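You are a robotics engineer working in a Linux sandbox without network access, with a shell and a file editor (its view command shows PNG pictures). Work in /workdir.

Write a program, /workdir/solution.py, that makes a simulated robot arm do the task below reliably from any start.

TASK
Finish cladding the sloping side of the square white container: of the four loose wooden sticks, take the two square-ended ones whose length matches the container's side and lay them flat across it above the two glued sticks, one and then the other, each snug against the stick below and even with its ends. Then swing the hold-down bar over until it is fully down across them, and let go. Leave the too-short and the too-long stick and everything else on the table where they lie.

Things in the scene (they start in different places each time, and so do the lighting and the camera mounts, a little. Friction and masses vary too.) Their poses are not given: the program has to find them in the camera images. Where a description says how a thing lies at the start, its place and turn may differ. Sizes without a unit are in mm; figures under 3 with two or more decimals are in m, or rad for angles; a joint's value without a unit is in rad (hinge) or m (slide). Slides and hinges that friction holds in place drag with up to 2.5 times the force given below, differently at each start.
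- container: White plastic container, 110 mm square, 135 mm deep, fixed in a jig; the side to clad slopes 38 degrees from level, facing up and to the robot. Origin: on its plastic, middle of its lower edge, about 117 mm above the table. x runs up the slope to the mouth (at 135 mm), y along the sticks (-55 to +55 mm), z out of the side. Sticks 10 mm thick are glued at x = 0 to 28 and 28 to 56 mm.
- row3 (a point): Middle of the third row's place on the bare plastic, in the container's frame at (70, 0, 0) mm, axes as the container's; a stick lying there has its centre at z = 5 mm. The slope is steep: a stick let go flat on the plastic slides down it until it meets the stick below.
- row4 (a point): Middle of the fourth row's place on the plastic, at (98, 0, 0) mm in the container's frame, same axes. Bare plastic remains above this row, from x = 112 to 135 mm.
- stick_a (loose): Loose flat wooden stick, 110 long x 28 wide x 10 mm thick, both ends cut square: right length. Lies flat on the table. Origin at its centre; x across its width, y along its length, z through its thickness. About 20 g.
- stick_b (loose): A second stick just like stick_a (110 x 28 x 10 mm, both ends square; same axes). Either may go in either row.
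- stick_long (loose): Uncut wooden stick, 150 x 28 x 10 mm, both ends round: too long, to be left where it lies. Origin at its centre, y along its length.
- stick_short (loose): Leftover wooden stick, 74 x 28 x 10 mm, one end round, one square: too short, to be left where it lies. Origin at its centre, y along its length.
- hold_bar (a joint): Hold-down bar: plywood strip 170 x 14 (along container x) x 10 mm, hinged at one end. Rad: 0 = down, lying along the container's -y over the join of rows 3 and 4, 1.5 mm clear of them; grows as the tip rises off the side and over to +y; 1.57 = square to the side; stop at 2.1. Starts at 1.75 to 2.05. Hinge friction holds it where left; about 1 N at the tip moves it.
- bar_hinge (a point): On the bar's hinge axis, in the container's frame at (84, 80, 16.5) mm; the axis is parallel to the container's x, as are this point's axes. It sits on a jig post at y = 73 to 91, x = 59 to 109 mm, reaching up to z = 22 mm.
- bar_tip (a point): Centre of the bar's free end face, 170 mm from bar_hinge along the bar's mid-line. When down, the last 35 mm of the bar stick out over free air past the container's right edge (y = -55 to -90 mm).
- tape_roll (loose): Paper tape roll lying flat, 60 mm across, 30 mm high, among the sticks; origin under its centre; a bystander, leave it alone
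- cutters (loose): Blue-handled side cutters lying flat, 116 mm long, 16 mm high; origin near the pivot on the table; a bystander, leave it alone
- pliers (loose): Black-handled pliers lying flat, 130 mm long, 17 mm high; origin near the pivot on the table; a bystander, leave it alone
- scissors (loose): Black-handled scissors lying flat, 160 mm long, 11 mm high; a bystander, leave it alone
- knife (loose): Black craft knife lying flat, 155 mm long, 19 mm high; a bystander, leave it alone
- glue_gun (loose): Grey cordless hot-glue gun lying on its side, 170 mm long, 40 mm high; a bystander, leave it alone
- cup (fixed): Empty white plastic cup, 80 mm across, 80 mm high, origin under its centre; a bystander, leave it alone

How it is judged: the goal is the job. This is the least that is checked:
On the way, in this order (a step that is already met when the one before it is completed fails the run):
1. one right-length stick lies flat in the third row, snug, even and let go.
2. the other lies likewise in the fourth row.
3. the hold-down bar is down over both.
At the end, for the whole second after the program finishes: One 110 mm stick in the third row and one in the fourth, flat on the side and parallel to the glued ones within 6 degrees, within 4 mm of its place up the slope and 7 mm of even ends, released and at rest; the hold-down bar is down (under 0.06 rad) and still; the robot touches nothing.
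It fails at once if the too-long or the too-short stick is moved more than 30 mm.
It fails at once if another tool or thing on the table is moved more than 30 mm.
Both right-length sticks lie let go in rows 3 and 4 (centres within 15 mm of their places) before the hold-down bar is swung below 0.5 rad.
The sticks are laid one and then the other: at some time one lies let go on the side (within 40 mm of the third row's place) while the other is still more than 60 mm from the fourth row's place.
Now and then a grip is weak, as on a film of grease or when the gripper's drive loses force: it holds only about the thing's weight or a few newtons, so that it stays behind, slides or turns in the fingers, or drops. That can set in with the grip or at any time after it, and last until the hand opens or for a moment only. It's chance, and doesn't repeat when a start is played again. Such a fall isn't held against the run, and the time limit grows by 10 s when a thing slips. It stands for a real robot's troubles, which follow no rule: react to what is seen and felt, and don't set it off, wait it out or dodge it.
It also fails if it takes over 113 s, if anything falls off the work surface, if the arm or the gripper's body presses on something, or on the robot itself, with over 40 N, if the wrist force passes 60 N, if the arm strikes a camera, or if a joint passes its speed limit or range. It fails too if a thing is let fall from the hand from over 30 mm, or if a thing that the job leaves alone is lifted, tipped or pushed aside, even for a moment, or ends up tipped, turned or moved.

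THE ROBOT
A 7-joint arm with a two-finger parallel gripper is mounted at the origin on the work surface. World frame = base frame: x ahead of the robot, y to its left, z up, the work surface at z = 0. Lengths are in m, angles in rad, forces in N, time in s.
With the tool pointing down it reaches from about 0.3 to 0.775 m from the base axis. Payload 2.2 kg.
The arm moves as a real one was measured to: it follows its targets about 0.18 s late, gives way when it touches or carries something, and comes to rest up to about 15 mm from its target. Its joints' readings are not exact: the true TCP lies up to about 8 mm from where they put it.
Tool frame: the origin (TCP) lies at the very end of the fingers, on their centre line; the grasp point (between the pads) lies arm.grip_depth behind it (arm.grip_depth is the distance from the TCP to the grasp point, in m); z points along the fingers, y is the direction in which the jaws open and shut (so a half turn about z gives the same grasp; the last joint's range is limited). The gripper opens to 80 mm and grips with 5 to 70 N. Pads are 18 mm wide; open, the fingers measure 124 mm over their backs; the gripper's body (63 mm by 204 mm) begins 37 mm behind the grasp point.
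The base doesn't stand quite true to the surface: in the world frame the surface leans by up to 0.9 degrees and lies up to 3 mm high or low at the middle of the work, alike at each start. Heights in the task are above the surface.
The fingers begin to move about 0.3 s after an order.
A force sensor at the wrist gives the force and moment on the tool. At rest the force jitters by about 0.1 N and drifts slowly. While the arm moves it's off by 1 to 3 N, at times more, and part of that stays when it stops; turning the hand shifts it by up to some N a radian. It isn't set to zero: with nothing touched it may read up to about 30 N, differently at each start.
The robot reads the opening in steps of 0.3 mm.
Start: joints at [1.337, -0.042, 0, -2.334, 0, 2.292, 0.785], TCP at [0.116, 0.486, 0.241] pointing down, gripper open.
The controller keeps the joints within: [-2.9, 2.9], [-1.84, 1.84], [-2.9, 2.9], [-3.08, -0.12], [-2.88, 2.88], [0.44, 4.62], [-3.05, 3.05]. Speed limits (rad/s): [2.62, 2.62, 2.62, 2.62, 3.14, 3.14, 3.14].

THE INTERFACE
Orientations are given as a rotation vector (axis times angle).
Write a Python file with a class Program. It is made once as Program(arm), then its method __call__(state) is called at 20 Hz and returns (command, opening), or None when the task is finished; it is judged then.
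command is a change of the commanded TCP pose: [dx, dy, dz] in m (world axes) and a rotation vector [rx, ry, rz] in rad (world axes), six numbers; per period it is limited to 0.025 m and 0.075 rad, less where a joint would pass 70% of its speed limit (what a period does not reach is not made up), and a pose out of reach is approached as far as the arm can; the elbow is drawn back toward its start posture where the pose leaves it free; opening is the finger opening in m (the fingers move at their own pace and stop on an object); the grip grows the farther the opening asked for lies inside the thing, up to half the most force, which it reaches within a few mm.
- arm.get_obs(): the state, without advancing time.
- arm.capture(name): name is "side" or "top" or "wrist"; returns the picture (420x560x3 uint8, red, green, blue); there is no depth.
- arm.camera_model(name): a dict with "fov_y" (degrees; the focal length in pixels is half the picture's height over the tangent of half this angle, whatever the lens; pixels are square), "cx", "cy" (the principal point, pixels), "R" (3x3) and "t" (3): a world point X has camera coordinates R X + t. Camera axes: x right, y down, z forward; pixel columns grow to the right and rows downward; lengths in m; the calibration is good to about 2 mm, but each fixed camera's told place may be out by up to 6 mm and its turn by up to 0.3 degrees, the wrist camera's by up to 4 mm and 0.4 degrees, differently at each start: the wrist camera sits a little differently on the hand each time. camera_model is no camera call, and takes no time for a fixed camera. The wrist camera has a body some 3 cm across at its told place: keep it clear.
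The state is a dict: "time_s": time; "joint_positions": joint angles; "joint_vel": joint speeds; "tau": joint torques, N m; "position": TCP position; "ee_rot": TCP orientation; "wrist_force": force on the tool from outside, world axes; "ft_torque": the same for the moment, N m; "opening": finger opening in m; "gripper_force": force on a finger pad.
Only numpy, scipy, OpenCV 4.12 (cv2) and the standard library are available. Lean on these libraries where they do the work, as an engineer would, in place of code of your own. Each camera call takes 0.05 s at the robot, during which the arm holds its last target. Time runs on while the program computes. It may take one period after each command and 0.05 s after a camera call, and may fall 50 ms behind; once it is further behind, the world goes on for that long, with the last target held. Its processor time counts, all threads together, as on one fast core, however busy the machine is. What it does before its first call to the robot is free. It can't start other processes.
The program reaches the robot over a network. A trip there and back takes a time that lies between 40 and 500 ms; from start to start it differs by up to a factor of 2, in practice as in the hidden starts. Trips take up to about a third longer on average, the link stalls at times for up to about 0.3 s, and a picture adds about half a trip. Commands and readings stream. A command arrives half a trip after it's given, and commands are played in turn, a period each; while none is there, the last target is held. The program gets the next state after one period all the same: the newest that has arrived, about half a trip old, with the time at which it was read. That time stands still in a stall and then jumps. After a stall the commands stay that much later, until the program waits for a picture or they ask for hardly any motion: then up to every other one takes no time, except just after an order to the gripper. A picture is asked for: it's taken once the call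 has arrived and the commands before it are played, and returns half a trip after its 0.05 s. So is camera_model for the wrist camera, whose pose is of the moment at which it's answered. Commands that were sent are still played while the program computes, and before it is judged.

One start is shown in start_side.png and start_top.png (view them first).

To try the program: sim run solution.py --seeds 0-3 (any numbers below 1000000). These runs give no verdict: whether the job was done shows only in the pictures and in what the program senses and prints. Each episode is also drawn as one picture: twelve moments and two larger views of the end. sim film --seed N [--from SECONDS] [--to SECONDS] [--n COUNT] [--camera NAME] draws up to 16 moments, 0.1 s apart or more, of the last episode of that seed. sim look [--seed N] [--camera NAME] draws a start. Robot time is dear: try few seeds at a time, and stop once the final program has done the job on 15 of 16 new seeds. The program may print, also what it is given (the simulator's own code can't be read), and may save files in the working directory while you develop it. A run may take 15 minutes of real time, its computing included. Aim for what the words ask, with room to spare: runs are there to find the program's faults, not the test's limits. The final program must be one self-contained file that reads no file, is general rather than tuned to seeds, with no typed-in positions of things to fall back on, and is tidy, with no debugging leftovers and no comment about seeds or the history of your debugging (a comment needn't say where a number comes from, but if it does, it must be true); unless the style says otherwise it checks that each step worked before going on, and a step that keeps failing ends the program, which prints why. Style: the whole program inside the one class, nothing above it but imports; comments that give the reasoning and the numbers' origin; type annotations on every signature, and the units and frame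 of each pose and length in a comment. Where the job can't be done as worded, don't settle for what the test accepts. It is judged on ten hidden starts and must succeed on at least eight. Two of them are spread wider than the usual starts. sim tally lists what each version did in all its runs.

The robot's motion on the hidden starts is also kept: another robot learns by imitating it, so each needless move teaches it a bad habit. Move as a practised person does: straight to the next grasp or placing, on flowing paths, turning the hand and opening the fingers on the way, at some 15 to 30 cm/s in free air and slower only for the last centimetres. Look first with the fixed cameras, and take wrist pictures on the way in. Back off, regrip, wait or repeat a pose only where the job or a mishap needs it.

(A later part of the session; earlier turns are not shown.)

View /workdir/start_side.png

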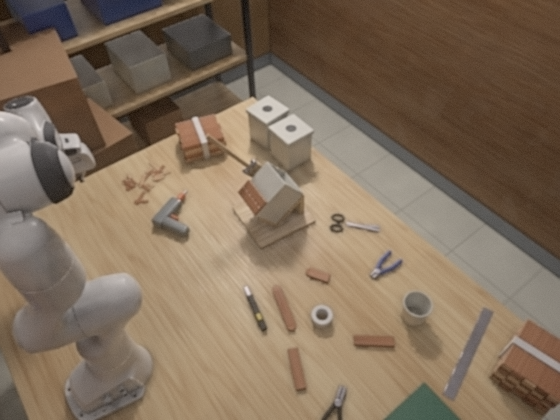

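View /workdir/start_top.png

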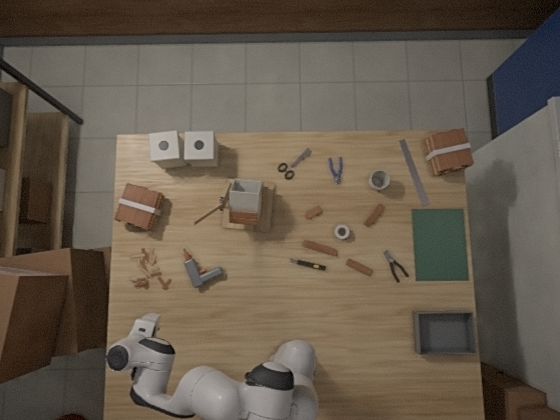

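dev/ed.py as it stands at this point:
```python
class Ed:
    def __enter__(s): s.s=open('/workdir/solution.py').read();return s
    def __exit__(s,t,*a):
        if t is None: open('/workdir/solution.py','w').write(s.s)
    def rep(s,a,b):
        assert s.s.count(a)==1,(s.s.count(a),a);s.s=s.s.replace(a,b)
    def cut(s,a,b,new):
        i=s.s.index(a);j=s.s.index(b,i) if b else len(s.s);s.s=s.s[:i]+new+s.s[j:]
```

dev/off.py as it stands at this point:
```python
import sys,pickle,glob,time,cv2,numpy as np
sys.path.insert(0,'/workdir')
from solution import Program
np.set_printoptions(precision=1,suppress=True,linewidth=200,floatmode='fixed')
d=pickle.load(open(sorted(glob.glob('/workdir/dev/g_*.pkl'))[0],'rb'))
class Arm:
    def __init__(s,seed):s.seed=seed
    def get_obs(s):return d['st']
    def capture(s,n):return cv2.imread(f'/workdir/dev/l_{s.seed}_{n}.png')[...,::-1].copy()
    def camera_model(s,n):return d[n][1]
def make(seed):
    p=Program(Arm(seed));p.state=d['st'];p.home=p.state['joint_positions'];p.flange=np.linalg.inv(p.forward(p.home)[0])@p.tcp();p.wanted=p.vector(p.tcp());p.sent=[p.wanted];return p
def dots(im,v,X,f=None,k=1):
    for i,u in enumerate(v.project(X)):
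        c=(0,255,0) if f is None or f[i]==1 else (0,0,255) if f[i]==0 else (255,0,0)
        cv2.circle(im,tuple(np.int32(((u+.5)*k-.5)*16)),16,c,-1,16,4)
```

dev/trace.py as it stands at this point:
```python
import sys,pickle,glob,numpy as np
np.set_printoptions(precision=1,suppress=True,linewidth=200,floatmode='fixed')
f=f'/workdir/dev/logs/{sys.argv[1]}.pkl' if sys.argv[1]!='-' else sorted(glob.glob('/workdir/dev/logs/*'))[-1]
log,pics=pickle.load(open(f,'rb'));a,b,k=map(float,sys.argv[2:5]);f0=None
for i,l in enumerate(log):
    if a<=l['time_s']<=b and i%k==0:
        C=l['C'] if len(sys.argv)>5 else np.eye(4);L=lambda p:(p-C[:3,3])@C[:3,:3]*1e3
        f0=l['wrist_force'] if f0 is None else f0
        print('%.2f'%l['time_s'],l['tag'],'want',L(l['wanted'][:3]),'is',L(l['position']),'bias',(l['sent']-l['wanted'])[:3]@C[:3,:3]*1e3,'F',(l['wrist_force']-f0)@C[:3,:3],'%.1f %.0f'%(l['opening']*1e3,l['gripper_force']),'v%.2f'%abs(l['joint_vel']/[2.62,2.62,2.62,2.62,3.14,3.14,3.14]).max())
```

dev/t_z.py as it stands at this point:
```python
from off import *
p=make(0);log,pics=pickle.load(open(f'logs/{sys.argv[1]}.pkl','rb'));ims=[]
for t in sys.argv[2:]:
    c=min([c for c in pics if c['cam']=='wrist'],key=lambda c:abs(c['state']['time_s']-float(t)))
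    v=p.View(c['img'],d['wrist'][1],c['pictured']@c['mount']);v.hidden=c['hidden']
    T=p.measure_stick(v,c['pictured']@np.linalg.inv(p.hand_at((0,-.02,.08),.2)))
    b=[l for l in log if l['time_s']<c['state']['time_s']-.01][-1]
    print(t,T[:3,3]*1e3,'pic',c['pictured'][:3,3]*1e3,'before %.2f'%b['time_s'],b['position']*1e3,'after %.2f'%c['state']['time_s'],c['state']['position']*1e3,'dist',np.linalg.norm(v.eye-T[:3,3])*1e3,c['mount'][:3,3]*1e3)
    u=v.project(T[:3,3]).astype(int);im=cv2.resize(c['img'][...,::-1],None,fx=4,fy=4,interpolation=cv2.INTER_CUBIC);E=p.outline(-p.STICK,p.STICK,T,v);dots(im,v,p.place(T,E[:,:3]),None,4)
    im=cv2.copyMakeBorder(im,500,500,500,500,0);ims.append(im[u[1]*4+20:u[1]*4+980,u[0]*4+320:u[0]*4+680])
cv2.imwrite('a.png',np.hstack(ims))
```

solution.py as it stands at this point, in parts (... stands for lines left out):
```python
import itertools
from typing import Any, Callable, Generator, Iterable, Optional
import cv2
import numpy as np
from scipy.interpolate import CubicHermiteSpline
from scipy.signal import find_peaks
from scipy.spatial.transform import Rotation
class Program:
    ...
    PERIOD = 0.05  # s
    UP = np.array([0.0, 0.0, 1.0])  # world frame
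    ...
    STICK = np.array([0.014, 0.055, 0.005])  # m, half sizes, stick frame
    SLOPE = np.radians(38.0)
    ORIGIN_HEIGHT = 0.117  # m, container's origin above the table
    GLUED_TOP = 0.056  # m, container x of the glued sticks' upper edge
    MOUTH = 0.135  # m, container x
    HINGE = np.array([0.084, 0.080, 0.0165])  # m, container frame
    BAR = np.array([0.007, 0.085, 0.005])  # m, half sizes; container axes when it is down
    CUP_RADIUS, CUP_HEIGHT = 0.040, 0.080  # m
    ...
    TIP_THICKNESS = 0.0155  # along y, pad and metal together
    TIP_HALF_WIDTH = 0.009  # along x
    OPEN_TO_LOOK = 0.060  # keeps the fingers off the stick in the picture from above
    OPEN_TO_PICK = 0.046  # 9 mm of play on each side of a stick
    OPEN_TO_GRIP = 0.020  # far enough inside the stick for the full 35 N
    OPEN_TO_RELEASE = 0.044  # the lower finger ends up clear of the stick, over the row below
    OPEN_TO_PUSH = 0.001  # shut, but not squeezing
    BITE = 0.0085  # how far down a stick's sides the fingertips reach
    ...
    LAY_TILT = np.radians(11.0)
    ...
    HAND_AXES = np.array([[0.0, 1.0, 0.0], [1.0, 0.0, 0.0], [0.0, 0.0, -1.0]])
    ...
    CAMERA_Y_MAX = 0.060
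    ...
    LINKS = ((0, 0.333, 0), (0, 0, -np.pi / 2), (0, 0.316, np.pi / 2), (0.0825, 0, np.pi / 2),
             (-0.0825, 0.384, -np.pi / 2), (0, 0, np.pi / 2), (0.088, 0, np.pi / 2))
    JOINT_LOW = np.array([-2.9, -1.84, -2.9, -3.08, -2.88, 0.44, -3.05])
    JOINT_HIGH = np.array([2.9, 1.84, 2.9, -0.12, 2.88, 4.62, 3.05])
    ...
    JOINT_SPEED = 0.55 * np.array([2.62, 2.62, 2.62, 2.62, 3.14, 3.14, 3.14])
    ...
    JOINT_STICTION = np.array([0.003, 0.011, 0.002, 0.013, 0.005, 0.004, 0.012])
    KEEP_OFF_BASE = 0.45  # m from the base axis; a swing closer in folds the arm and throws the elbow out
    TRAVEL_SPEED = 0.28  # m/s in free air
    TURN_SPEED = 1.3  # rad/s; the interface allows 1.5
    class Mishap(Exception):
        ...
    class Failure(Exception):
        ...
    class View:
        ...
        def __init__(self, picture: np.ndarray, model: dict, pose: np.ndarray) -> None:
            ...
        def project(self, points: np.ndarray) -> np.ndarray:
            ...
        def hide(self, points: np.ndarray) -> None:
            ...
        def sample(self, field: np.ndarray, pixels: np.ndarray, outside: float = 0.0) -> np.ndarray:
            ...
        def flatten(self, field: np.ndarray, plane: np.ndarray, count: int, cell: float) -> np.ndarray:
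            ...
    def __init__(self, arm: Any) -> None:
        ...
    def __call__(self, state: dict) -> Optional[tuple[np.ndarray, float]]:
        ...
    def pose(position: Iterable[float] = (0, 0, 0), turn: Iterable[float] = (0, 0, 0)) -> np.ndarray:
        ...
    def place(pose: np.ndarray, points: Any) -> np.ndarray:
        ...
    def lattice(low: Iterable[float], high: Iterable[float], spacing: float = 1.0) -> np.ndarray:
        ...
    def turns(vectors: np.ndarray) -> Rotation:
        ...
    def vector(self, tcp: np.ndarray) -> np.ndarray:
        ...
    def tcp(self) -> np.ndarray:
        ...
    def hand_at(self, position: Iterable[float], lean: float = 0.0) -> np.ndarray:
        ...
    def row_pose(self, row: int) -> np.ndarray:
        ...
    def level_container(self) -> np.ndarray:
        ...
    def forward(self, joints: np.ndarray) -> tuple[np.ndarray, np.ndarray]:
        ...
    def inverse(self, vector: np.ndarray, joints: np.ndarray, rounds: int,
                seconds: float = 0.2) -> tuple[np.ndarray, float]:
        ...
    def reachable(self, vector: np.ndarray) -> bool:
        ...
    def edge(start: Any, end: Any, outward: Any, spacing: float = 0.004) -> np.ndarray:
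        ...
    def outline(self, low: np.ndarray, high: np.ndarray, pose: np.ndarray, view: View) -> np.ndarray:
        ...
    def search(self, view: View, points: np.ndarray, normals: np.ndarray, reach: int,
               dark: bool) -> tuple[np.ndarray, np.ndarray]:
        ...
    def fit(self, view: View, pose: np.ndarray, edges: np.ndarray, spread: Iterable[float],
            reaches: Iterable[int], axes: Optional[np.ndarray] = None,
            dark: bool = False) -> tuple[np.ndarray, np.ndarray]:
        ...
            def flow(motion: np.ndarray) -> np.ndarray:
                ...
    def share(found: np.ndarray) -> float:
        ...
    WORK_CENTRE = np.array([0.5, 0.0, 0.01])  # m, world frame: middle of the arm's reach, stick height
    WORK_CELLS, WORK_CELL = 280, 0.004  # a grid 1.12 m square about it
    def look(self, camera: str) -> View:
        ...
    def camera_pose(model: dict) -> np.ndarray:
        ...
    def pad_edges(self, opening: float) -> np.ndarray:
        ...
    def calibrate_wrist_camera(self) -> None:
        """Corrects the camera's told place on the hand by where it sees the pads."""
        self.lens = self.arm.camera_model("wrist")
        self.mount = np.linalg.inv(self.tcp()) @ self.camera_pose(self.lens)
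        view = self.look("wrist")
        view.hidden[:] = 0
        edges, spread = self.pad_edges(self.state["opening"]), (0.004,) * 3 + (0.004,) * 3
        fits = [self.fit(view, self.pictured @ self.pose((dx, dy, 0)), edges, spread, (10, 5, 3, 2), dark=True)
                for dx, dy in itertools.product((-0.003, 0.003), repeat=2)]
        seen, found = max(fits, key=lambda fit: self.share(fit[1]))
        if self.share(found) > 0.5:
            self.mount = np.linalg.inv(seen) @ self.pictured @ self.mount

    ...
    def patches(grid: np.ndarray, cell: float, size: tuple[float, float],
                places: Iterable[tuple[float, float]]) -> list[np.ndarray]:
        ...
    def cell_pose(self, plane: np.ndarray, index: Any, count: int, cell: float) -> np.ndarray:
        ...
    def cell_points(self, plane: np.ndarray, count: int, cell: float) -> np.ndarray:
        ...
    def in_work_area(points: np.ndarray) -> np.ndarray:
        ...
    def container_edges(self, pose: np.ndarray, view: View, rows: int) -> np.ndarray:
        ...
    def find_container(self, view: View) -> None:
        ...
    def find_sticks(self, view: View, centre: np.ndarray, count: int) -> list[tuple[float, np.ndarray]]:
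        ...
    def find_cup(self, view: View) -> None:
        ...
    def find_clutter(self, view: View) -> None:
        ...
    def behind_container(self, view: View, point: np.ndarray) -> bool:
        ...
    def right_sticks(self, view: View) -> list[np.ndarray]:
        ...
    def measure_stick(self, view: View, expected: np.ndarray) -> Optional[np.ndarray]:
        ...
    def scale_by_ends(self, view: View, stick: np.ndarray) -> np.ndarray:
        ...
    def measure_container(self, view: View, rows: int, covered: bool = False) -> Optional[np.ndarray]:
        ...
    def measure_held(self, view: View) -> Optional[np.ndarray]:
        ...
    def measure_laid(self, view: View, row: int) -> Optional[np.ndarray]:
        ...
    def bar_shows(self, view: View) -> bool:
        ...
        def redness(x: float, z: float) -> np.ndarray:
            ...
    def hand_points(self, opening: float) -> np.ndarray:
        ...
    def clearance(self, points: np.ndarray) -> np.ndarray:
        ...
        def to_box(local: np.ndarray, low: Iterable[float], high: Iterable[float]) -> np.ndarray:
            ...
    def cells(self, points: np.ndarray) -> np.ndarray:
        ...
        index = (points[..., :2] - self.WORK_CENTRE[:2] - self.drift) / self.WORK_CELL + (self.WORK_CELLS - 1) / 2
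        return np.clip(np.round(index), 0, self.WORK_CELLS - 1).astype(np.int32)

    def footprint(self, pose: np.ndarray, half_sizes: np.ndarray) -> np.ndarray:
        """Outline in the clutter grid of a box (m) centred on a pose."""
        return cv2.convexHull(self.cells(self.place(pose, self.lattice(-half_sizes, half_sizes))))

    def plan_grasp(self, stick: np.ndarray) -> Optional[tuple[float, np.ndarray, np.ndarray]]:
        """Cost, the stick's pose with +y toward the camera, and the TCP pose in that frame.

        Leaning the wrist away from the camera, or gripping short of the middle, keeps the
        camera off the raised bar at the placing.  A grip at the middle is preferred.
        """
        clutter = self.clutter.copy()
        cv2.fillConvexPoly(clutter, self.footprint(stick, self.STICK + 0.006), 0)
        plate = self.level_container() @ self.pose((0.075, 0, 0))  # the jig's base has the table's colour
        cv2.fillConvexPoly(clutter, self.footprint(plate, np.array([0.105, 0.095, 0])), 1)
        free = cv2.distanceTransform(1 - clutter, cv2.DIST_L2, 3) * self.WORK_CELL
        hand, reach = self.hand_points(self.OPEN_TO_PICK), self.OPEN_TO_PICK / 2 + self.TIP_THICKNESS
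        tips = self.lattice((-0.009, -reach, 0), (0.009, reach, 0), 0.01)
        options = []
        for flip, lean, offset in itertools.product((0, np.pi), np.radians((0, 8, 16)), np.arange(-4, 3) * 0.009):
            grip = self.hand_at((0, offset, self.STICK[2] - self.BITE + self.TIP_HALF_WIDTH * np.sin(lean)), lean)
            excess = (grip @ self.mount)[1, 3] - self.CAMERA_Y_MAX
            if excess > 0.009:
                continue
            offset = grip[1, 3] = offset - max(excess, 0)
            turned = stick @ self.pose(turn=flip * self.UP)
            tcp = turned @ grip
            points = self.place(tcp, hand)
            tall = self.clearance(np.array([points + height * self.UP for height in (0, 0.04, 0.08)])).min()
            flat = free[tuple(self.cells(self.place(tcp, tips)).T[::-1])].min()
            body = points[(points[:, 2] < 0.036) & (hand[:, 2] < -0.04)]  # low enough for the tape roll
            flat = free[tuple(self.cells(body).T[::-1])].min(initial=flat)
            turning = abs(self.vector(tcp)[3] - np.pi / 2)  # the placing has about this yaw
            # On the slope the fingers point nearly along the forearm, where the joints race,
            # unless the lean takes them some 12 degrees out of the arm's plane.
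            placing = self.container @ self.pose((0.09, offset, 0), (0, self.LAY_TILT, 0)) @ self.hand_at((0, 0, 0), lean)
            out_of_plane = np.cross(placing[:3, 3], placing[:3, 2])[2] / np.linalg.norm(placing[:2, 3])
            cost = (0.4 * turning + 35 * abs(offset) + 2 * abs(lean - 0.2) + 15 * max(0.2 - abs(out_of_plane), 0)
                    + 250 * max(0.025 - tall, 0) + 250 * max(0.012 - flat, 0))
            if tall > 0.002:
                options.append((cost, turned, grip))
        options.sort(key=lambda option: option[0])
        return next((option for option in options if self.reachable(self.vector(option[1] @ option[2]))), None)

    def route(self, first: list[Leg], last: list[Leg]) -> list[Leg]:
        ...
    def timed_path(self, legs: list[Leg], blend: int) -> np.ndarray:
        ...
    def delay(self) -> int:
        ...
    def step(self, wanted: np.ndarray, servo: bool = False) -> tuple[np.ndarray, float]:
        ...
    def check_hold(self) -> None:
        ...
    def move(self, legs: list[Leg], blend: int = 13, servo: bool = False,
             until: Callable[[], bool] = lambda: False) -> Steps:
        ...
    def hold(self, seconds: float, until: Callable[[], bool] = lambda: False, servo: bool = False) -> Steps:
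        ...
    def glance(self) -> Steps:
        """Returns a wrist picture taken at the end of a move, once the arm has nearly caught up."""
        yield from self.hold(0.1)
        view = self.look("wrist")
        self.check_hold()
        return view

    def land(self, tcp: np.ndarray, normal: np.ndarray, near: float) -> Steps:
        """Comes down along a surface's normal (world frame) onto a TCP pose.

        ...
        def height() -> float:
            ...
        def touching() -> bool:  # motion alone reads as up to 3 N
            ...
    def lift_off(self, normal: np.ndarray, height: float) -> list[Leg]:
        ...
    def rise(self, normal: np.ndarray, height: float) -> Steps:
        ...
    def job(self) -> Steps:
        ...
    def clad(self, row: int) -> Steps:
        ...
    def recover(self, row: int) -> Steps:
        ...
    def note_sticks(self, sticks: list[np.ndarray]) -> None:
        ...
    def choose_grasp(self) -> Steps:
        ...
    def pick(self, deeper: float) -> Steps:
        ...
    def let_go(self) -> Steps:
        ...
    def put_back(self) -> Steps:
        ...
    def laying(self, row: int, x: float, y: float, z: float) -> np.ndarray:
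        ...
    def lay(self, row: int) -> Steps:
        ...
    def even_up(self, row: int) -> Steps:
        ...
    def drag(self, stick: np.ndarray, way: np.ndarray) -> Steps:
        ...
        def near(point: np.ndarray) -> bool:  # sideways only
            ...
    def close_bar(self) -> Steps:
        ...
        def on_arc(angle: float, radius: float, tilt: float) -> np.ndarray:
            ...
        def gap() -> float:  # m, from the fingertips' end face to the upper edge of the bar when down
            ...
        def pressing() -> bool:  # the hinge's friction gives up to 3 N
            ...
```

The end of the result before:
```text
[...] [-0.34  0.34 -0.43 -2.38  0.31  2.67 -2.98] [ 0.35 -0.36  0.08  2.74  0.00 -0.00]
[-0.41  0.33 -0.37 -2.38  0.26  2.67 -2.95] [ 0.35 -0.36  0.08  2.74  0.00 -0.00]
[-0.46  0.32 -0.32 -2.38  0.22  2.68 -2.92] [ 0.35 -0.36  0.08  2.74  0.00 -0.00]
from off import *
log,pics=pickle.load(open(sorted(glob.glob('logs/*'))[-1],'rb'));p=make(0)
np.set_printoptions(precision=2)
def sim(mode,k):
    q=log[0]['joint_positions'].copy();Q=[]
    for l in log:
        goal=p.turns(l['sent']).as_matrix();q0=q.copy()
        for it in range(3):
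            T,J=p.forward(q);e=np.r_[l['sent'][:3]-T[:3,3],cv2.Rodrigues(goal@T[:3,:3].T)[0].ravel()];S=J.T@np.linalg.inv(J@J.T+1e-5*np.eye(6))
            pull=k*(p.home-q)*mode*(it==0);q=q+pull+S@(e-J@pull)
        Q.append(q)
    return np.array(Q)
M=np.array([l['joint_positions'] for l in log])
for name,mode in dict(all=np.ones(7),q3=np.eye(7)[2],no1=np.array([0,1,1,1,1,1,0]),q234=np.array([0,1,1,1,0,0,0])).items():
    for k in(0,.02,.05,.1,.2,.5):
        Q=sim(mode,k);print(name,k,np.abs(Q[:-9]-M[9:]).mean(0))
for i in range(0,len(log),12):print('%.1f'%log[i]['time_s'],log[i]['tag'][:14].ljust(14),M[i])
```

```bash
cd /workdir && cat > dev/e7.py <<'E'
import sys; sys.path.insert(0,'dev')
from ed import Ed
with Ed() as e:
    e.cut('''            turning = abs(self.vector(tcp)[3]''','''            if tall > 0.002:''','''            # Weights: 10 mm off the middle is as bad as a 50 degree turn or 1.4 mm too little room.
            cost = (35 * abs(offset) + 250 * (max(0.025 - tall, 0) + max(0.012 - flat, 0))
                    + self.awkwardness(tcp, lean))
''')
    e.rep('''    def plan_grasp(self''','''    def awkwardness(self, tcp: np.ndarray, lean: float) -> float:
        """Cost to the arm of gripping a stick at a TCP pose, and of laying it with that lean (rad)."""
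        yaw, radius = self.vector(tcp)[3], np.linalg.norm(tcp[:2, 3])
        last_joint = np.arctan2(tcp[1, 3], tcp[0, 3]) + np.pi / 4 - yaw
        # The joints race when the fingers point along the forearm.  They do so near the base if
        # they point outward, and on the slope unless they are some 12 degrees out of the arm's plane.
        outward = tcp[:2, 2] @ tcp[:2, 3] / radius
        placing = self.container @ self.row_pose(4) @ self.pose(turn=(0, self.LAY_TILT, 0))
        placing = placing @ self.hand_at((0, 0, 0), lean)
        out_of_plane = np.cross(placing[:3, 3], placing[:3, 2])[2] / np.linalg.norm(placing[:2, 3])
        return (0.4 * abs(yaw - np.pi / 2)  # the placing has about this yaw
                + 5 * max(abs(last_joint) - 2.5, 0)
                + 150 * max(self.KEEP_OFF_BASE - radius, 0) * max(outward, 0)
                + 15 * max(0.2 - abs(out_of_plane), 0))

    def plan_grasp(self''')
    e.rep('''        view = self.look("wrist")
        self.check_hold()
        return view
''','''        view = self.look("wrist")
        self.check_hold()
        # Lag and friction explain 20 mm and 0.06 rad; the rest is motion that the controller dropped.
        offset = (self.sent[-1] - self.vector(self.tcp())).reshape(2, 3)
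        dropped = offset * np.maximum(1 - (0.02, 0.06) / (np.linalg.norm(offset, axis=1) + 1e-9), 0)[:, None]
        self.sent = [self.sent[-1] - dropped.ravel()] * len(self.sent)
        return view
''')
E
python dev/e7.py; cd dev; python t_job.py; python - <<'E'
from off import *
p=make(0)
for f in sorted(glob.glob('logs/*'))[17:]:
    log,pics=pickle.load(open(f,'rb'));o=[]
    for c in pics[2:]:
        l=[l for l in log if l['time_s']<c['state']['time_s']-.01][-1];e=l['sent']-p.vector(p.pose(c['state']['position'],c['state']['ee_rot']));o.append('%2.0f/%2.0f'%(np.linalg.norm(e[:3])*1e3,np.linalg.norm(e[3:])*1e3))
    print(f[-10:-4],*o)
E
```

```text
9 cost 4.5
20 cost 4.6
26 cost 5.4
28 cost 6.3
38 cost 4.5
39 cost 4.4
60 C [0.51 0.13] q3 [0.47 0.15 0.15 0.13] room [0.59 0.63 0.57 0.72] rmin [0.45 0.53 0.52 0.57] cl [53.13 24.32 29.23 24.06] arm [0.19 0.16 0.12 0.08]
64 C [0.50 0.15] q3 [0.70 0.18 0.03 0.21] room [0.40 0.40 0.08 0.08] rmin [0.39 0.38 0.31 0.30] cl [39.67 29.34 33.38 28.41] arm [0.24 0.17 0.19 0.17]
q3 room rmin zmax T clear v armclear
[[0.620 0.542 0.448 0.332 4.150 0.047 0.360 0.221]
 [0.180 0.570 0.503 0.239 2.650 0.025 0.344 0.161]
 [0.266 0.511 0.492 0.222 2.600 0.030 0.327 0.168]
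 [0.209 0.591 0.535 0.255 2.850 0.030 0.315 0.163]]
[[0.903 0.720 0.449 0.394 5.350 0.123 0.672 0.280]
 [0.764 0.980 0.652 0.395 3.950 0.029 0.589 0.181]
 [0.691 0.871 0.615 0.271 3.400 0.060 0.562 0.195]
 [0.723 1.033 0.663 0.278 3.850 0.038 0.558 0.186]]
[[0.328 0.370 0.353 0.240 3.100 0.026 0.180 0.145]
 [0.071 0.222 0.344 0.233 2.100 0.023 0.163 0.112]
 [0.029 0.080 0.311 0.219 1.550 0.025 0.159 0.121]
 [0.014 0.083 0.301 0.250 2.100 0.012 0.165 0.080]]
034768  9/17  9/14 10/17  7/26  9/20  9/18  9/23
036667  9/23  7/23 10/28  8/16  8/21 10/18 10/20
040585  8/22  5/23  8/27 10/24 10/26  8/27 12/17  9/18
052875 13/20 12/26 11/23 10/20 12/26 10/28 10/21 11/20 10/19
213242  8/19 11/36  8/18  5/21  7/13  8/19  4/17  8/17 14/13
217920 26/28 22/23 20/ 7 26/19 23/42 21/44 21/44 22/20 19/19 22/44 20/31 19/41
220501 10/17  8/19 11/19  8/15  7/24  6/22  4/23  6/18  8/22 11/30 10/22
228140  8/18  9/17  7/15  7/ 8 19/28 15/ 5 14/ 9 15/25 15/26 17/16 17/13
380509  9/21  9/22  8/30  8/16  8/16  8/33 17/28
380952  9/22  6/18 11/15  8/17  9/18 12/14  9/21
382482  8/20  9/25  9/30  8/23  9/26 11/22 11/20
483143  8/20  9/26 11/23  9/12  8/27 10/20 12/22
485801 20/24 14/24 19/15 17/ 5 13/20 18/16 15/24
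493810  7/19  5/19  9/ 9  8/18  4/19  9/13  8/35  8/34  8/34  7/17  9/21 10/12 14/ 6
```

```bash
cd /workdir && sed -i 's/explain 20 mm and 0.06 rad/explain 14 mm and 0.04 rad/; s/1 - (0.02, 0.06) \//1 - (0.014, 0.04) \//' solution.py && cat > dev/faults.py <<'E'

_Logged = Program
class Program(_Logged):
    """Development only: provokes a put-back, sideways misplacements and an early stop at the bar."""
    _b=True; _c=0
    def measure_held(s,v):
        r=super().measure_held(v)
        if s._b: s._b=False; return None
        return r
    def laying(s,row,x,y,z):
        return super().laying(row,x,y+(0 if z==0 else 0.008 if row==3 else -0.022),z)
    def __call__(s, st):
        if s._log and 'close_bar' in s._log[-1]['tag'] and s._c<25:
            l=s.place(np.linalg.inv(s.container),st['position'])
            if s._c or (l[2]<0.095 and l[1]<-0.03 and s._n>50): s._c+=1; st=dict(st,wrist_force=st['wrist_force']+20*s.container[:3,2])
            s._n+=1
        else: s._n=0
        return super().__call__(st)
E
cat solution.py dev/wrap.py dev/faults.py > dev/runfault.py; sim run dev/runfault.py --seeds 20,24,25 | grep -v " cont "
```

```text
seed 20: ran (74.56 s, 0.42 s of it while the program computed)
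  peaks (forces smoothed over 0.04 s; joint_speed as a share of its limit): {'wrist_N': 20.04, 'joint_speed': 0.64}
  printed:
    0.8 GRASP at [341.7, -392.5, 5.0, 0.0, 0.0, -52.6] off -20 lean 0 yaw 37 C [377.8, 176.4, 0.0, 0.0, 0.0, 0.8]
    6.9 stick [347.9, -389.4, 4.8, -0.0, -0.0, -53.3] d [1.3, 6.8, -0.2, -0.0, -0.0, -0.8]
    8.4 land 1.5s err(tool) [0.1, 1.2, -4.0, 0.1, 0.3, -0.1] h 4.0 F -0.0
    12.8 held [0.0, -20.6, -3.5] change [-0.3, 0.1, -0.2, -1.2, 0.0, 0.7]
    Row 3: the stick sits askew in the fingers
    18.7 land 2.1s err(tool) [-0.3, 2.4, -2.9, -0.4, 0.4, -0.1] h 2.9 F 4.6
    20.0 GRASP at [347.9, -389.4, 4.8, -0.0, -0.0, -53.3] off -20 lean 0 yaw 37 C [384.0, 179.4, 0.0, 0.0, 0.0, 0.8]
    21.2 stick [349.8, -391.3, 5.1, 0.0, -0.0, -52.9] d [2.6, 0.4, 0.2, 0.0, 0.0, 0.4]
    23.2 land 2.0s err(tool) [-0.3, -1.9, -3.8, 0.1, -0.1, -0.0] h 3.8 F -0.1
    27.8 held [0.0, -20.5, -3.5] change [-0.4, 1.4, -4.1, -6.9, -0.1, 0.1]
    29.0 land 1.2s err(tool) [-5.0, -0.8, -2.5, 0.7, -0.6, 0.0] h 1.3 F 0.2
    31.1 LAID 3 [68.9, 5.9, 5.0, 0.0, 0.0, 0.1]
    Row 3: the stick is -1 mm up the slope and 6 mm across
    32.9 land 1.8s err(tool) [-3.0, -3.2, -3.4, 0.6, -0.9, 0.2] h 2.9 F -1.1
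    37.3 LAID 3 [69.0, 1.5, 5.0, 0.0, -0.0, 0.0]
    37.3 GRASP at [632.3, -233.4, 5.0, -0.0, 0.0, -42.8] off -27 lean 0 yaw 47 C [381.6, 185.8, 0.0, 0.0, 0.0, 0.4]
    41.2 stick [632.2, -230.8, 9.5, 0.0, -0.0, -44.2] d [-1.8, 1.9, 4.5, 0.0, 0.0, -1.4]
    43.1 land 1.9s err(tool) [-0.1, 0.1, -4.5, 0.0, 0.0, -0.0] h 4.5 F 0.7
    47.2 held [0.0, -26.9, -3.7] change [-0.7, 1.5, 1.0, -0.9, -0.1, 0.6]
    48.3 land 1.1s err(tool) [-2.1, -2.0, -3.2, 0.4, -0.1, 0.1] h 2.0 F -0.1
    50.0 LAID 4 [86.8, -14.0, 5.0, -0.0, -0.0, 3.2]
    Row 4: the stick is -11 mm up the slope and -14 mm across
    51.8 land 1.8s err(tool) [2.2, -7.1, -3.6, 1.4, 0.7, 1.6] h 3.6 F -0.4
    56.3 LAID 4 [97.4, -12.7, 5.0, -0.0, -0.0, 0.0]
    Row 4: the stick is -1 mm up the slope and -13 mm across
    57.8 land 1.5s err(tool) [1.4, -1.0, -3.9, 0.1, -0.5, -0.3] h 4.0 F -0.5
    61.3 LAID 4 [97.3, -0.5, 5.0, -0.0, -0.0, -0.0]
    66.2 bar True
    The bar is not down
    67.3 bar True
    The bar is not down
    73.1 bar True
    log 1799223873613 trip 0.21
seed 24: ran (68.28 s, 0.32 s of it while the program computed)
  peaks (forces smoothed over 0.04 s; joint_speed as a share of its limit): {'wrist_N': 13.64, 'joint_speed': 0.57}
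  printed:
    1.1 GRASP at [498.7, -61.4, 5.0, -0.0, 0.0, 31.0] off 0 lean 16 yaw 121 C [537.6, 207.2, 0.0, 0.0, 0.0, 0.6]
    5.6 stick [510.6, -71.0, 5.2, 0.0, 0.0, 33.1] d [5.3, -14.4, 0.2, 0.0, 0.0, 2.1]
    7.5 land 1.9s err(tool) [-0.2, 0.9, -4.3, -0.3, 0.2, -1.1] h 4.1 F -0.0
    11.1 held [0.0, -0.9, -1.5] change [-0.4, 1.7, 2.0, -0.5, 0.0, 0.3]
    Row 3: the stick sits askew in the fingers
    15.6 land 1.6s err(tool) [0.1, 1.1, -3.0, 0.1, 0.1, 0.0] h 2.9 F -0.4
    16.9 GRASP at [510.6, -71.0, 5.2, 0.0, 0.0, 33.1] off 0 lean 16 yaw 123 C [549.6, 197.6, 0.0, 0.0, 0.0, 0.6]
    18.2 stick [510.6, -71.2, 5.5, 0.0, 0.0, 33.7] d [-0.2, -0.2, 0.2, -0.0, -0.0, 0.6]
    20.2 land 2.0s err(tool) [2.4, -0.6, -4.0, 0.2, -0.0, 0.1] h 4.5 F 0.3
    23.9 held [0.0, 0.5, -1.3] change [-0.3, 1.5, 1.6, -0.3, 0.0, -0.1]
    25.1 land 1.2s err(tool) [0.3, 0.9, -3.4, 0.3, -0.4, -0.3] h 3.4 F 0.2
    27.0 LAID 3 [69.1, 11.1, 5.0, -0.0, -0.0, 0.3]
    Row 3: the stick is -1 mm up the slope and 11 mm across
    29.2 land 2.2s err(tool) [-0.0, -0.8, -2.8, 0.7, 0.1, -0.5] h 2.7 F -0.7
    34.6 LAID 3 [68.9, -4.8, 5.0, 0.0, 0.0, -0.2]
    34.6 GRASP at [562.1, -347.6, 5.0, 0.0, 0.0, -76.3] off -27 lean 16 yaw 14 C [548.2, 198.8, 0.0, 0.0, 0.0, -0.3]
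    38.2 stick [557.5, -353.9, 11.5, -0.0, -0.0, -78.1] d [5.1, -6.0, 6.5, 0.0, -0.0, -1.8]
    40.2 land 2.0s err(tool) [2.1, 0.8, -3.7, 0.1, -0.0, 0.1] h 4.1 F 0.2
    45.1 held [0.0, -26.6, -2.6] change [-1.1, 0.5, -0.5, 0.4, -0.1, 1.0]
    46.5 land 1.3s err(tool) [3.2, 2.6, -1.5, 0.3, -0.0, 0.5] h 3.3 F 0.1
    48.5 LAID 4 [97.2, -22.4, 5.0, -0.0, -0.0, 0.1]
    Row 4: the stick is -1 mm up the slope and -22 mm across
    50.6 land 2.2s err(tool) [0.1, -0.2, -4.0, 0.5, 0.2, -1.2] h 3.9 F -0.8
    54.6 LAID 4 [97.1, -0.8, 5.0, -0.0, -0.0, -0.1]
    59.4 bar True
    The bar is not down
    60.8 bar True
    The bar is not down
    66.8 bar True
    log 1799223867852 trip 0.29
seed 25: ran (106.55 s, 1.87 s of it while the program computed)
  peaks (forces smoothed over 0.04 s; joint_speed as a share of its limit): {'wrist_N': 19.63, 'joint_speed': 0.61}
  printed:
    0.7 GRASP at [426.9, -343.1, 5.0, 0.0, 0.0, -22.3] off -23 lean 0 yaw 68 C [483.5, 238.3, 0.0, 0.0, 0.0, -3.3]
    6.0 stick [439.0, -346.1, 6.2, 0.0, -0.0, -22.9] d [12.3, 1.8, 1.2, 0.0, 0.0, -0.7]
    8.1 land 2.1s err(tool) [-0.9, 0.9, -4.5, 0.1, 0.0, -0.5] h 4.5 F 0.3
    12.7 held [0.0, -23.6, -3.3] change [-0.7, 1.6, 2.0, -0.5, 0.0, 0.7]
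    Row 3: the stick sits askew in the fingers
    18.4 land 1.9s err(tool) [-0.9, 0.7, -2.8, 0.0, 0.1, -0.6] h 2.8 F 0.6
    19.7 GRASP at [439.0, -346.1, 6.2, 0.0, -0.0, -22.9] off -23 lean 0 yaw 67 C [495.6, 235.4, 0.0, 0.0, 0.0, -3.3]
    20.8 stick [438.5, -346.5, 6.3, -0.0, 0.0, -20.7] d [-0.3, -0.5, 0.1, -0.0, -0.0, 2.2]
    22.7 land 1.8s err(tool) [0.4, -1.8, -4.1, 0.2, -0.0, 0.4] h 4.1 F 0.6
    Row 3: the fingers got no firm hold
    25.4 GRASP at [438.5, -346.5, 6.3, -0.0, 0.0, -20.7] off -23 lean 0 yaw 69 C [495.6, 235.4, 0.0, 0.0, 0.0, -3.3]
    26.6 stick None d None
    27.8 stick None d None
    Row 3: the wrist camera shows no right-length stick here
    27.8 GRASP at [554.5, -129.4, 5.0, 0.0, 0.0, -84.0] off -23 lean 0 yaw 6 C [495.6, 235.4, 0.0, 0.0, 0.0, -3.3]
    30.0 stick [556.7, -127.0, 5.3, 0.0, -0.0, -84.9] d [-2.1, 2.5, 0.3, 0.0, 0.0, -0.9]
    32.3 land 2.3s err(tool) [1.0, 0.3, -4.5, 0.0, 0.0, 0.0] h 4.5 F 1.9
    36.0 held [0.0, -22.1, -2.5] change [0.1, 0.6, -3.2, -5.7, -0.0, 0.3]
    37.2 land 1.2s err(tool) [-1.2, 1.2, -3.4, 0.3, -0.3, -0.2] h 3.5 F -0.5
    39.2 LAID 3 [68.5, 7.7, 5.0, 0.0, -0.0, 0.0]
    Row 3: the stick is -2 mm up the slope and 8 mm across
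    41.0 land 1.7s err(tool) [0.5, 0.1, -3.6, 0.6, -0.2, -0.2] h 3.7 F -1.1
    46.4 LAID 3 [68.6, 2.3, 5.0, 0.0, 0.0, -0.4]
    46.8 GRASP at [445.9, -353.7, 5.0, -0.0, -0.0, -21.7] off -23 lean 0 yaw 68 C [495.6, 245.1, 0.0, 0.0, 0.0, -4.5]
    50.5 stick None d None
    51.9 stick None d None
    Row 4: the wrist camera shows no right-length stick here
    56.8 GRASP at [448.1, -353.5, 5.0, -0.0, -0.0, -19.4] off -23 lean 0 yaw 71 C [495.6, 245.1, 0.0, 0.0, 0.0, -4.5]
    61.3 stick None d None
    62.5 stick None d None
    Row 4: the wrist camera shows no right-length stick here
    67.5 GRASP at [447.8, -353.4, 5.0, -0.0, -0.0, -20.7] off -23 lean 0 yaw 69 C [495.6, 245.1, 0.0, 0.0, 0.0, -4.5]
    72.0 stick None d None
    73.3 stick None d None
    Row 4: the wrist camera shows no right-length stick here
    78.1 GRASP at [446.1, -353.8, 5.0, -0.0, -0.0, -21.0] off -23 lean 0 yaw 69 C [495.6, 245.1, 0.0, 0.0, 0.0, -4.5]
    82.6 stick None d None
    83.8 stick None d None
    Row 4: the wrist camera shows no right-length stick here
    88.7 GRASP at [447.0, -354.1, 5.0, -0.0, -0.0, -19.9] off -23 lean 0 yaw 70 C [495.6, 245.1, 0.0, 0.0, 0.0, -4.5]
    93.2 stick None d None
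    94.5 stick None d None
    Row 4: the wrist camera shows no right-length stick here
    99.3 GRASP at [446.4, -355.0, 5.0, -0.0, -0.0, -20.9] off -23 lean 0 yaw 69 C [495.6, 245.1, 0.0, 0.0, 0.0, -4.5]
    103.7 stick None d None
    105.1 stick None d None
    Row 4: the wrist camera shows no right-length stick here
    Stopped: six tries did not get a stick into row 4
    log 1799223899281 trip 0.21
seed 20 drawn, picture: /workdir/pics/film_38_20.png
seed 24 drawn, picture: /workdir/pics/film_38_24.png
seed 25 drawn, picture: /workdir/pics/film_38_25.png
3 run
```

```bash
cd /workdir && python dev/trace.py 1799223899281 22.6 25.5 2 | cut -c1-150; sim film --seed 25 --from 22.8 --to 26.5 --n 12 --camera wrist
```

```bash
cd /workdir && sleep 1; ls -t pics | head -2; cp pics/$(ls -t pics | head -1) dev/a.png
```

View /workdir/dev/a.png

```text
22.63 clad/pick/land/land/hold want [ 430.3 -368.2    0.1] is [ 428.8 -367.1    4.8] bias [ 4.1 -6.8 -1.6] F [0.0 0.0 0.0] 46.1 0 v0.02
22.72 clad/pick/hold want [ 430.3 -368.2    0.1] is [ 428.7 -367.4    3.4] bias [ 4.5 -6.9 -1.5] F [ 0.1 -0.1 -0.4] 46.1 0 v0.02
22.82 clad/pick/hold want [ 430.3 -368.2    0.1] is [ 428.7 -367.6    2.3] bias [ 4.7 -7.0 -1.4] F [-2.6  2.6  4.8] 45.9 3 v0.00
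22.92 clad/pick/hold want [ 430.3 -368.2    0.1] is [ 428.7 -367.6    2.3] bias [ 4.7 -7.0 -1.8] F [-2.4  2.4  4.9] 45.9 3 v0.00
23.02 clad/pick/hold want [ 430.3 -368.2    0.1] is [ 428.7 -367.7    2.3] bias [ 4.8 -7.1 -2.5] F [-2.4  2.4  4.7] 45.9 3 v0.00
23.12 clad/pick/hold want [ 430.3 -368.2    0.1] is [ 428.7 -367.7    2.3] bias [ 4.8 -7.1 -2.5] F [-2.7  2.5  4.6] 45.9 3 v0.00
23.18 clad/pick/hold want [ 430.3 -368.2    0.1] is [ 428.7 -367.7    2.3] bias [ 4.8 -7.1 -2.5] F [-2.6  2.4  4.6] 45.9 3 v0.00
23.32 clad/pick/hold want [ 430.3 -368.2    0.1] is [ 430.2 -368.1    2.2] bias [ 4.8 -7.1 -2.5] F [ 1.1 -0.1  0.1] 37.5 0 v0.01
23.43 clad/pick/hold want [ 430.3 -368.2    0.1] is [ 431.8 -368.7    1.9] bias [ 4.8 -7.1 -2.5] F [ 1.3 -0.1  1.0] 27.0 1 v0.01
23.51 clad/pick/hold want [ 430.3 -368.2    0.1] is [ 432.7 -369.0    1.9] bias [ 4.8 -7.1 -2.5] F [1.3 0.1 0.8] 21.4 1 v0.01
23.62 clad/pick/hold want [ 430.3 -368.2    0.1] is [ 433.1 -369.2    1.8] bias [ 4.8 -7.1 -2.5] F [1.1 0.0 1.1] 20.2 1 v0.00
23.73 clad/pick/hold want [ 430.3 -368.2    0.1] is [ 433.1 -369.2    1.8] bias [ 4.8 -7.1 -2.5] F [1.2 0.2 0.7] 19.9 1 v0.00
23.81 clad/pick/hold want [ 430.3 -368.2    0.1] is [ 433.1 -369.3    1.8] bias [ 4.8 -7.1 -2.5] F [1.1 0.1 0.7] 19.9 1 v0.00
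23.93 clad/pick/hold want [ 430.3 -368.2    0.1] is [ 433.1 -369.3    1.8] bias [ 4.8 -7.1 -2.5] F [1.0 0.2 0.7] 19.9 1 v0.00
24.02 clad/pick/hold want [ 430.3 -368.2    0.1] is [ 433.1 -369.3    1.8] bias [ 4.8 -7.1 -2.5] F [1.1 0.2 0.6] 19.9 1 v0.00
24.12 clad/pick/hold want [ 430.3 -368.2    0.1] is [ 433.1 -369.3    1.8] bias [ 4.8 -7.1 -2.5] F [1.3 0.1 0.8] 19.9 1 v0.00
24.19 clad/pick/hold want [ 430.3 -368.2    0.1] is [ 433.1 -369.3    1.8] bias [ 4.8 -7.1 -2.5] F [1.1 0.1 0.7] 19.9 1 v0.00
24.32 clad/pick/hold want [ 430.3 -368.2    0.1] is [ 433.1 -369.3    1.8] bias [ 4.8 -7.1 -2.5] F [1.1 0.0 0.7] 19.9 1 v0.00
24.43 clad/pick/hold want [ 430.3 -368.2    0.1] is [ 433.1 -369.3    1.8] bias [ 4.8 -7.1 -2.5] F [1.0 0.1 0.9] 19.9 1 v0.00
24.51 clad/pick/hold want [ 430.3 -368.2    0.1] is [ 433.1 -369.3    1.8] bias [ 4.8 -7.1 -2.5] F [1.1 0.1 0.7] 19.9 1 v0.00
24.62 clad/pick/hold want [ 430.3 -368.2    0.1] is [ 431.3 -368.8    1.9] bias [ 4.8 -7.1 -2.5] F [-3.8  3.7  3.4] 25.5 2 v0.01
24.73 clad/pick/rise/move want [ 434.8 -375.0   -2.2] is [ 429.0 -368.7    2.2] bias [0.0 0.0 0.0] F [-0.1  0.7 -0.8] 35.8 0 v0.01
24.82 clad/pick/rise/move want [ 431.8 -372.4    0.9] is [ 427.1 -368.4    2.4] bias [0.0 0.0 0.0] F [-1.4  1.7  0.7] 43.3 0 v0.01
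24.93 clad/pick/rise/move want [ 429.5 -370.4    8.2] is [ 427.7 -369.1    2.3] bias [0.0 0.0 0.0] F [-4.7  3.7  6.1] 45.6 3 v0.01
25.02 clad/pick/rise/move want [ 429.3 -370.2   20.6] is [ 427.6 -369.1    2.3] bias [0.0 0.0 0.0] F [-7.3  5.0  8.7] 45.9 5 v0.00
25.12 clad/pick/rise/move want [ 429.3 -370.2   39.2] is [ 427.6 -369.1    2.3] bias [0.0 0.0 0.0] F [-7.3  5.2  8.7] 45.9 5 v0.00
25.19 clad/pick/rise/move want [ 429.3 -370.2   55.8] is [ 427.6 -369.1    2.3] bias [0.0 0.0 0.0] F [-5.3  3.6  5.7] 45.9 3 v0.00
25.31 clad/pick/rise/move want [ 429.3 -370.2   61.4] is [ 427.9 -369.0    2.7] bias [0.0 0.0 0.0] F [ 0.4  0.4 -1.0] 45.9 0 v0.01
25.43 clad/pick/move want [ 429.3 -370.2   61.7] is [ 430.4 -369.6    7.2] bias [0.0 0.0 0.0] F [ 0.1  1.1 -2.0] 46.1 0 v0.06
picture: /workdir/pics/part_4_25.png
```

```text
part_4_25.png
film_38_25.png
```

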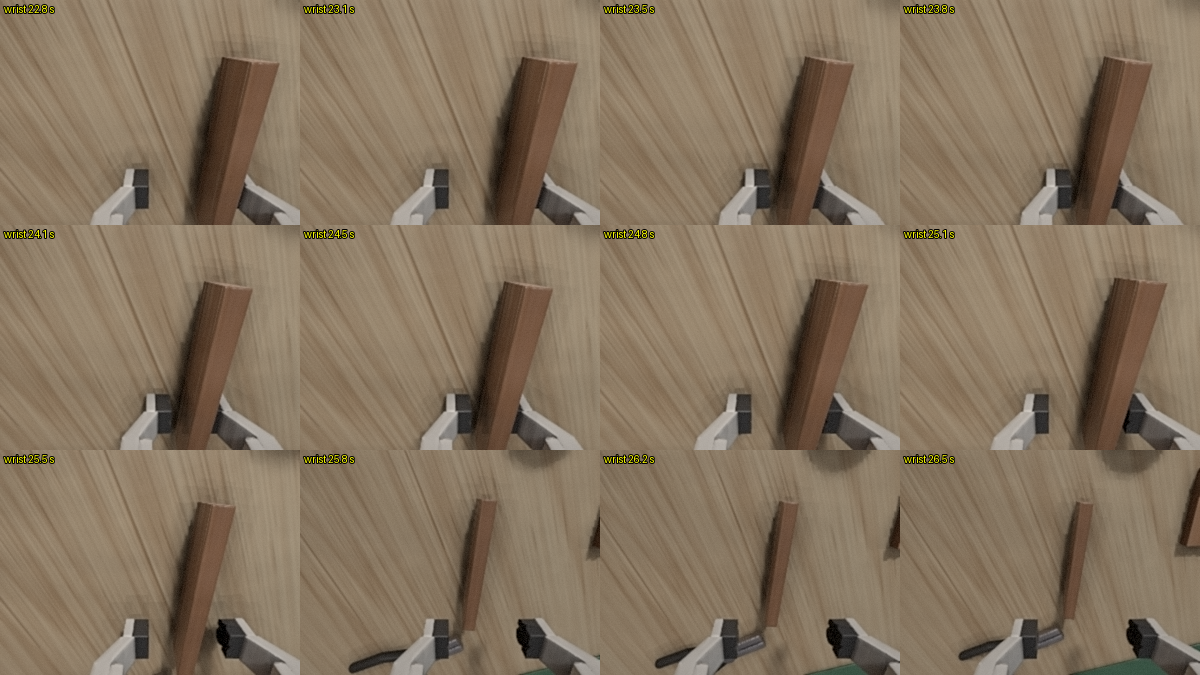

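```bash
cd /workdir && python dev/trace.py 1799223899281 19.6 22.8 2 | cut -c1-150; cd dev; python t_z.py 1799223899281 6 20.8;  cat > t_lat.py <<'E'
from off import *
p=make(0)
for f in sorted(glob.glob('logs/*'))[17:]:
    log,pics=pickle.load(open(f,'rb'));o=[]
    for i in range(1,len(log)):
        if 'land' in log[i-1]['tag'] and 'land' not in log[i]['tag'] and ('pick' in log[i-1]['tag'] or 'lay' in log[i-1]['tag']):
            g=log[i-1]['wanted'];R=p.turns(g).as_matrix();j=i
            while 'land' in log[j-1]['tag']:j-=1
            e=[(l['position']-g[:3]) for l in log[j:i] if l['position'][2]-g[2]<.013];y=np.array([0.,0,0]);y[:2]=R[:2,1]/np.linalg.norm(R[:2,1]);e=np.array(e)@y*1e3
            o.append(log[i-1]['tag'][5]+'%4.1f'%e[abs(e).argmax()])
    print(f[-10:-4],*o)
E
python t_lat.py
```

View /workdir/dev/a.png

```text
19.66 clad/pick/move want [ 428.5 -369.1   66.3] is [ 432.3 -370.3    9.3] bias [0.0 0.0 0.0] F [0.0 0.0 0.0] 44.1 0 v0.06
19.75 clad/pick/move want [ 428.6 -369.0   67.5] is [ 434.5 -371.5   20.0] bias [0.0 0.0 0.0] F [ 0.9 -0.3 -0.5] 44.1 0 v0.12
19.85 clad/pick/move want [ 428.9 -368.7   70.7] is [ 436.8 -372.5   37.4] bias [0.0 0.0 0.0] F [ 0.8 -0.6  0.8] 44.1 0 v0.15
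19.96 clad/pick/move want [ 429.3 -368.3   75.3] is [ 437.7 -373.0   54.9] bias [0.0 0.0 0.0] F [1.2 0.3 1.7] 44.1 0 v0.12
20.06 clad/pick/move want [ 429.6 -367.9   79.5] is [ 436.8 -372.7   63.5] bias [0.0 0.0 0.0] F [1.6 0.5 1.6] 44.1 0 v0.05
20.16 clad/pick/move want [ 429.9 -367.6   82.0] is [ 435.2 -372.1   65.2] bias [0.0 0.0 0.0] F [-0.0 -0.6  1.1] 44.1 0 v0.02
20.26 clad/pick/move want [ 429.9 -367.6   82.7] is [ 434.2 -371.3   64.6] bias [0.0 0.0 0.0] F [ 0.8 -0.1  0.0] 48.6 0 v0.01
20.36 clad/pick/glance/hold want [ 429.9 -367.6   82.7] is [ 434.1 -370.6   65.2] bias [0.0 0.0 0.0] F [-0.1  0.4 -0.1] 57.5 0 v0.02
20.45 clad/pick/land/land/move want [ 435.6 -370.0   76.3] is [ 434.4 -370.1   67.7] bias [-5.7  2.4  6.2] F [0.4 0.5 0.4] 59.7 0 v0.03
20.93 clad/pick/land/land/move want [ 435.1 -369.8   72.0] is [ 435.3 -369.8   76.3] bias [-5.6  2.4  6.2] F [ 0.1 -0.3  0.4] 60.0 0 v0.00
21.02 clad/pick/land/land/move want [ 433.7 -369.4   60.4] is [ 435.1 -369.7   76.1] bias [-5.4  2.3  6.4] F [ 0.4 -0.1  0.7] 60.0 0 v0.00
21.08 clad/pick/land/land/move want [ 432.0 -368.8   45.0] is [ 435.1 -369.6   76.1] bias [-5.3  2.2  6.5] F [ 0.3 -0.1  0.7] 60.0 0 v0.00
21.21 clad/pick/land/land/move want [ 430.7 -368.4   31.0] is [ 435.0 -369.4   75.9] bias [-5.2  2.1  6.5] F [ 0.0 -0.1  0.8] 60.0 0 v0.00
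21.31 clad/pick/land/land/move want [ 430.3 -368.2   20.1] is [ 433.8 -368.5   74.8] bias [-4.9  1.8  6.5] F [ 0.4 -0.6  0.6] 60.0 0 v0.02
21.41 clad/pick/land/land/move want [ 430.3 -368.2   12.9] is [ 430.9 -366.5   71.1] bias [-3.7  0.8  6.5] F [0.8 0.6 0.4] 53.9 0 v0.03
21.49 clad/pick/land/land/move want [ 430.3 -368.2    9.1] is [ 428.5 -365.0   64.1] bias [-2.4 -0.2  5.3] F [1.2 0.6 0.7] 47.6 0 v0.08
21.62 clad/pick/land/land/move want [ 430.3 -368.2    6.5] is [ 425.6 -363.6   48.0] bias [-1.1 -1.2  4.7] F [ 0.3  1.3 -0.1] 46.1 0 v0.11
21.72 clad/pick/land/land/move want [ 430.3 -368.2    4.0] is [ 423.6 -362.3   34.7] bias [ 0.0 -2.2  4.2] F [0.4 0.5 0.4] 46.1 0 v0.10
21.82 clad/pick/land/land/move want [ 430.3 -368.2    1.7] is [ 422.1 -361.1   22.9] bias [ 1.2 -3.3  4.2] F [-0.7  0.5 -0.5] 46.1 0 v0.07
21.93 clad/pick/land/land/move want [ 430.3 -368.2    0.4] is [ 421.8 -360.7   15.8] bias [ 2.5 -4.5  3.9] F [ 0.2  0.2 -0.3] 46.1 0 v0.05
22.03 clad/pick/land/land/move want [ 430.3 -368.2    0.1] is [ 422.8 -361.3   11.8] bias [ 3.3 -5.3  4.5] F [-0.2  0.7  2.4] 46.1 1 v0.03
22.12 clad/pick/land/land/hold want [ 430.3 -368.2    0.1] is [ 425.0 -362.2   11.6] bias [ 3.4 -5.9  3.5] F [0.5 0.5 0.8] 46.1 0 v0.02
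22.22 clad/pick/land/land/hold want [ 430.3 -368.2    0.1] is [ 426.5 -363.1   11.0] bias [ 3.4 -6.2  1.9] F [1.0 0.0 1.6] 46.1 1 v0.02
22.32 clad/pick/land/land/hold want [ 430.3 -368.2    0.1] is [ 428.1 -364.4    9.7] bias [ 3.3 -6.5  0.1] F [0.5 0.1 0.7] 46.1 0 v0.02
22.41 clad/pick/land/land/hold want [ 430.3 -368.2    0.1] is [ 428.7 -365.3    8.4] bias [ 3.3 -6.6 -1.2] F [ 0.3 -0.1  0.6] 46.1 0 v0.02
22.52 clad/pick/land/land/hold want [ 430.3 -368.2    0.1] is [ 428.9 -366.3    6.7] bias [ 3.7 -6.7 -1.8] F [0.5 0.4 0.7] 46.1 0 v0.02
22.63 clad/pick/land/land/hold want [ 430.3 -368.2    0.1] is [ 428.8 -367.1    4.8] bias [ 4.1 -6.8 -1.6] F [ 0.1 -0.3  1.2] 46.1 0 v0.02
22.72 clad/pick/hold want [ 430.3 -368.2    0.1] is [ 428.7 -367.4    3.4] bias [ 4.5 -6.9 -1.5] F [ 0.2 -0.3  0.7] 46.1 0 v0.02
6 [ 439.0 -346.1    6.3] pic [ 412.8 -357.8   78.2] before 5.63 [ 409.8 -357.0   93.7] after 6.00 [ 414.0 -357.9   78.0] dist 181.61701380254192 [ 83.2 -22.4 -93.5]
20.8 [ 438.5 -346.5    6.3] pic [ 435.6 -369.9   75.3] before 20.45 [ 434.4 -370.1   67.7] after 20.82 [ 435.6 -370.0   76.6] dist 174.19834760461654 [ 83.2 -22.4 -93.5]
034768 p-4.4 l-6.4 p-2.3 l-7.1
036667 p-3.2 l-8.0 p-2.1 l-5.7
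040585 p-2.5 p-5.1 l-8.0 p-1.5 l-8.9
052875 p-2.9 p-1.0 l-7.1 p-3.8 p-1.1 l-7.3
213242 p 2.3 p 2.4 l-7.1 p-1.8 l-6.8
217920 p 1.8 l-8.0 p-3.3 p-6.2 p-10.1 l-5.3
220501 p-3.9 l-2.3 p-1.3 p-3.0 p-6.1 l-2.0
228140 p-2.9 l 3.1 p-2.5 p 1.4 p 2.4 p 0.6 p 1.2
380509 p 1.0 l-1.9 p-3.8 l-3.1
380952 p-2.4 l 3.2 p-1.4 l 2.7
382482 p 1.8 l-3.2 p 1.0 l-2.1
483143 p-3.4 l-0.6 p-2.7 l-0.9
485801 p-1.7 l-2.0 p 1.1 l-1.3
493810 p-4.2 l-5.8 p-3.9 l-7.4 p-2.1 l-1.2
867852 p-3.4 p-5.1 l-2.0 p-3.4 l 1.7
873613 p-3.6 p-9.3 l-1.4 p-4.7 l-2.0
899281 p-4.4 p-9.5 p 0.4 l-1.9
```

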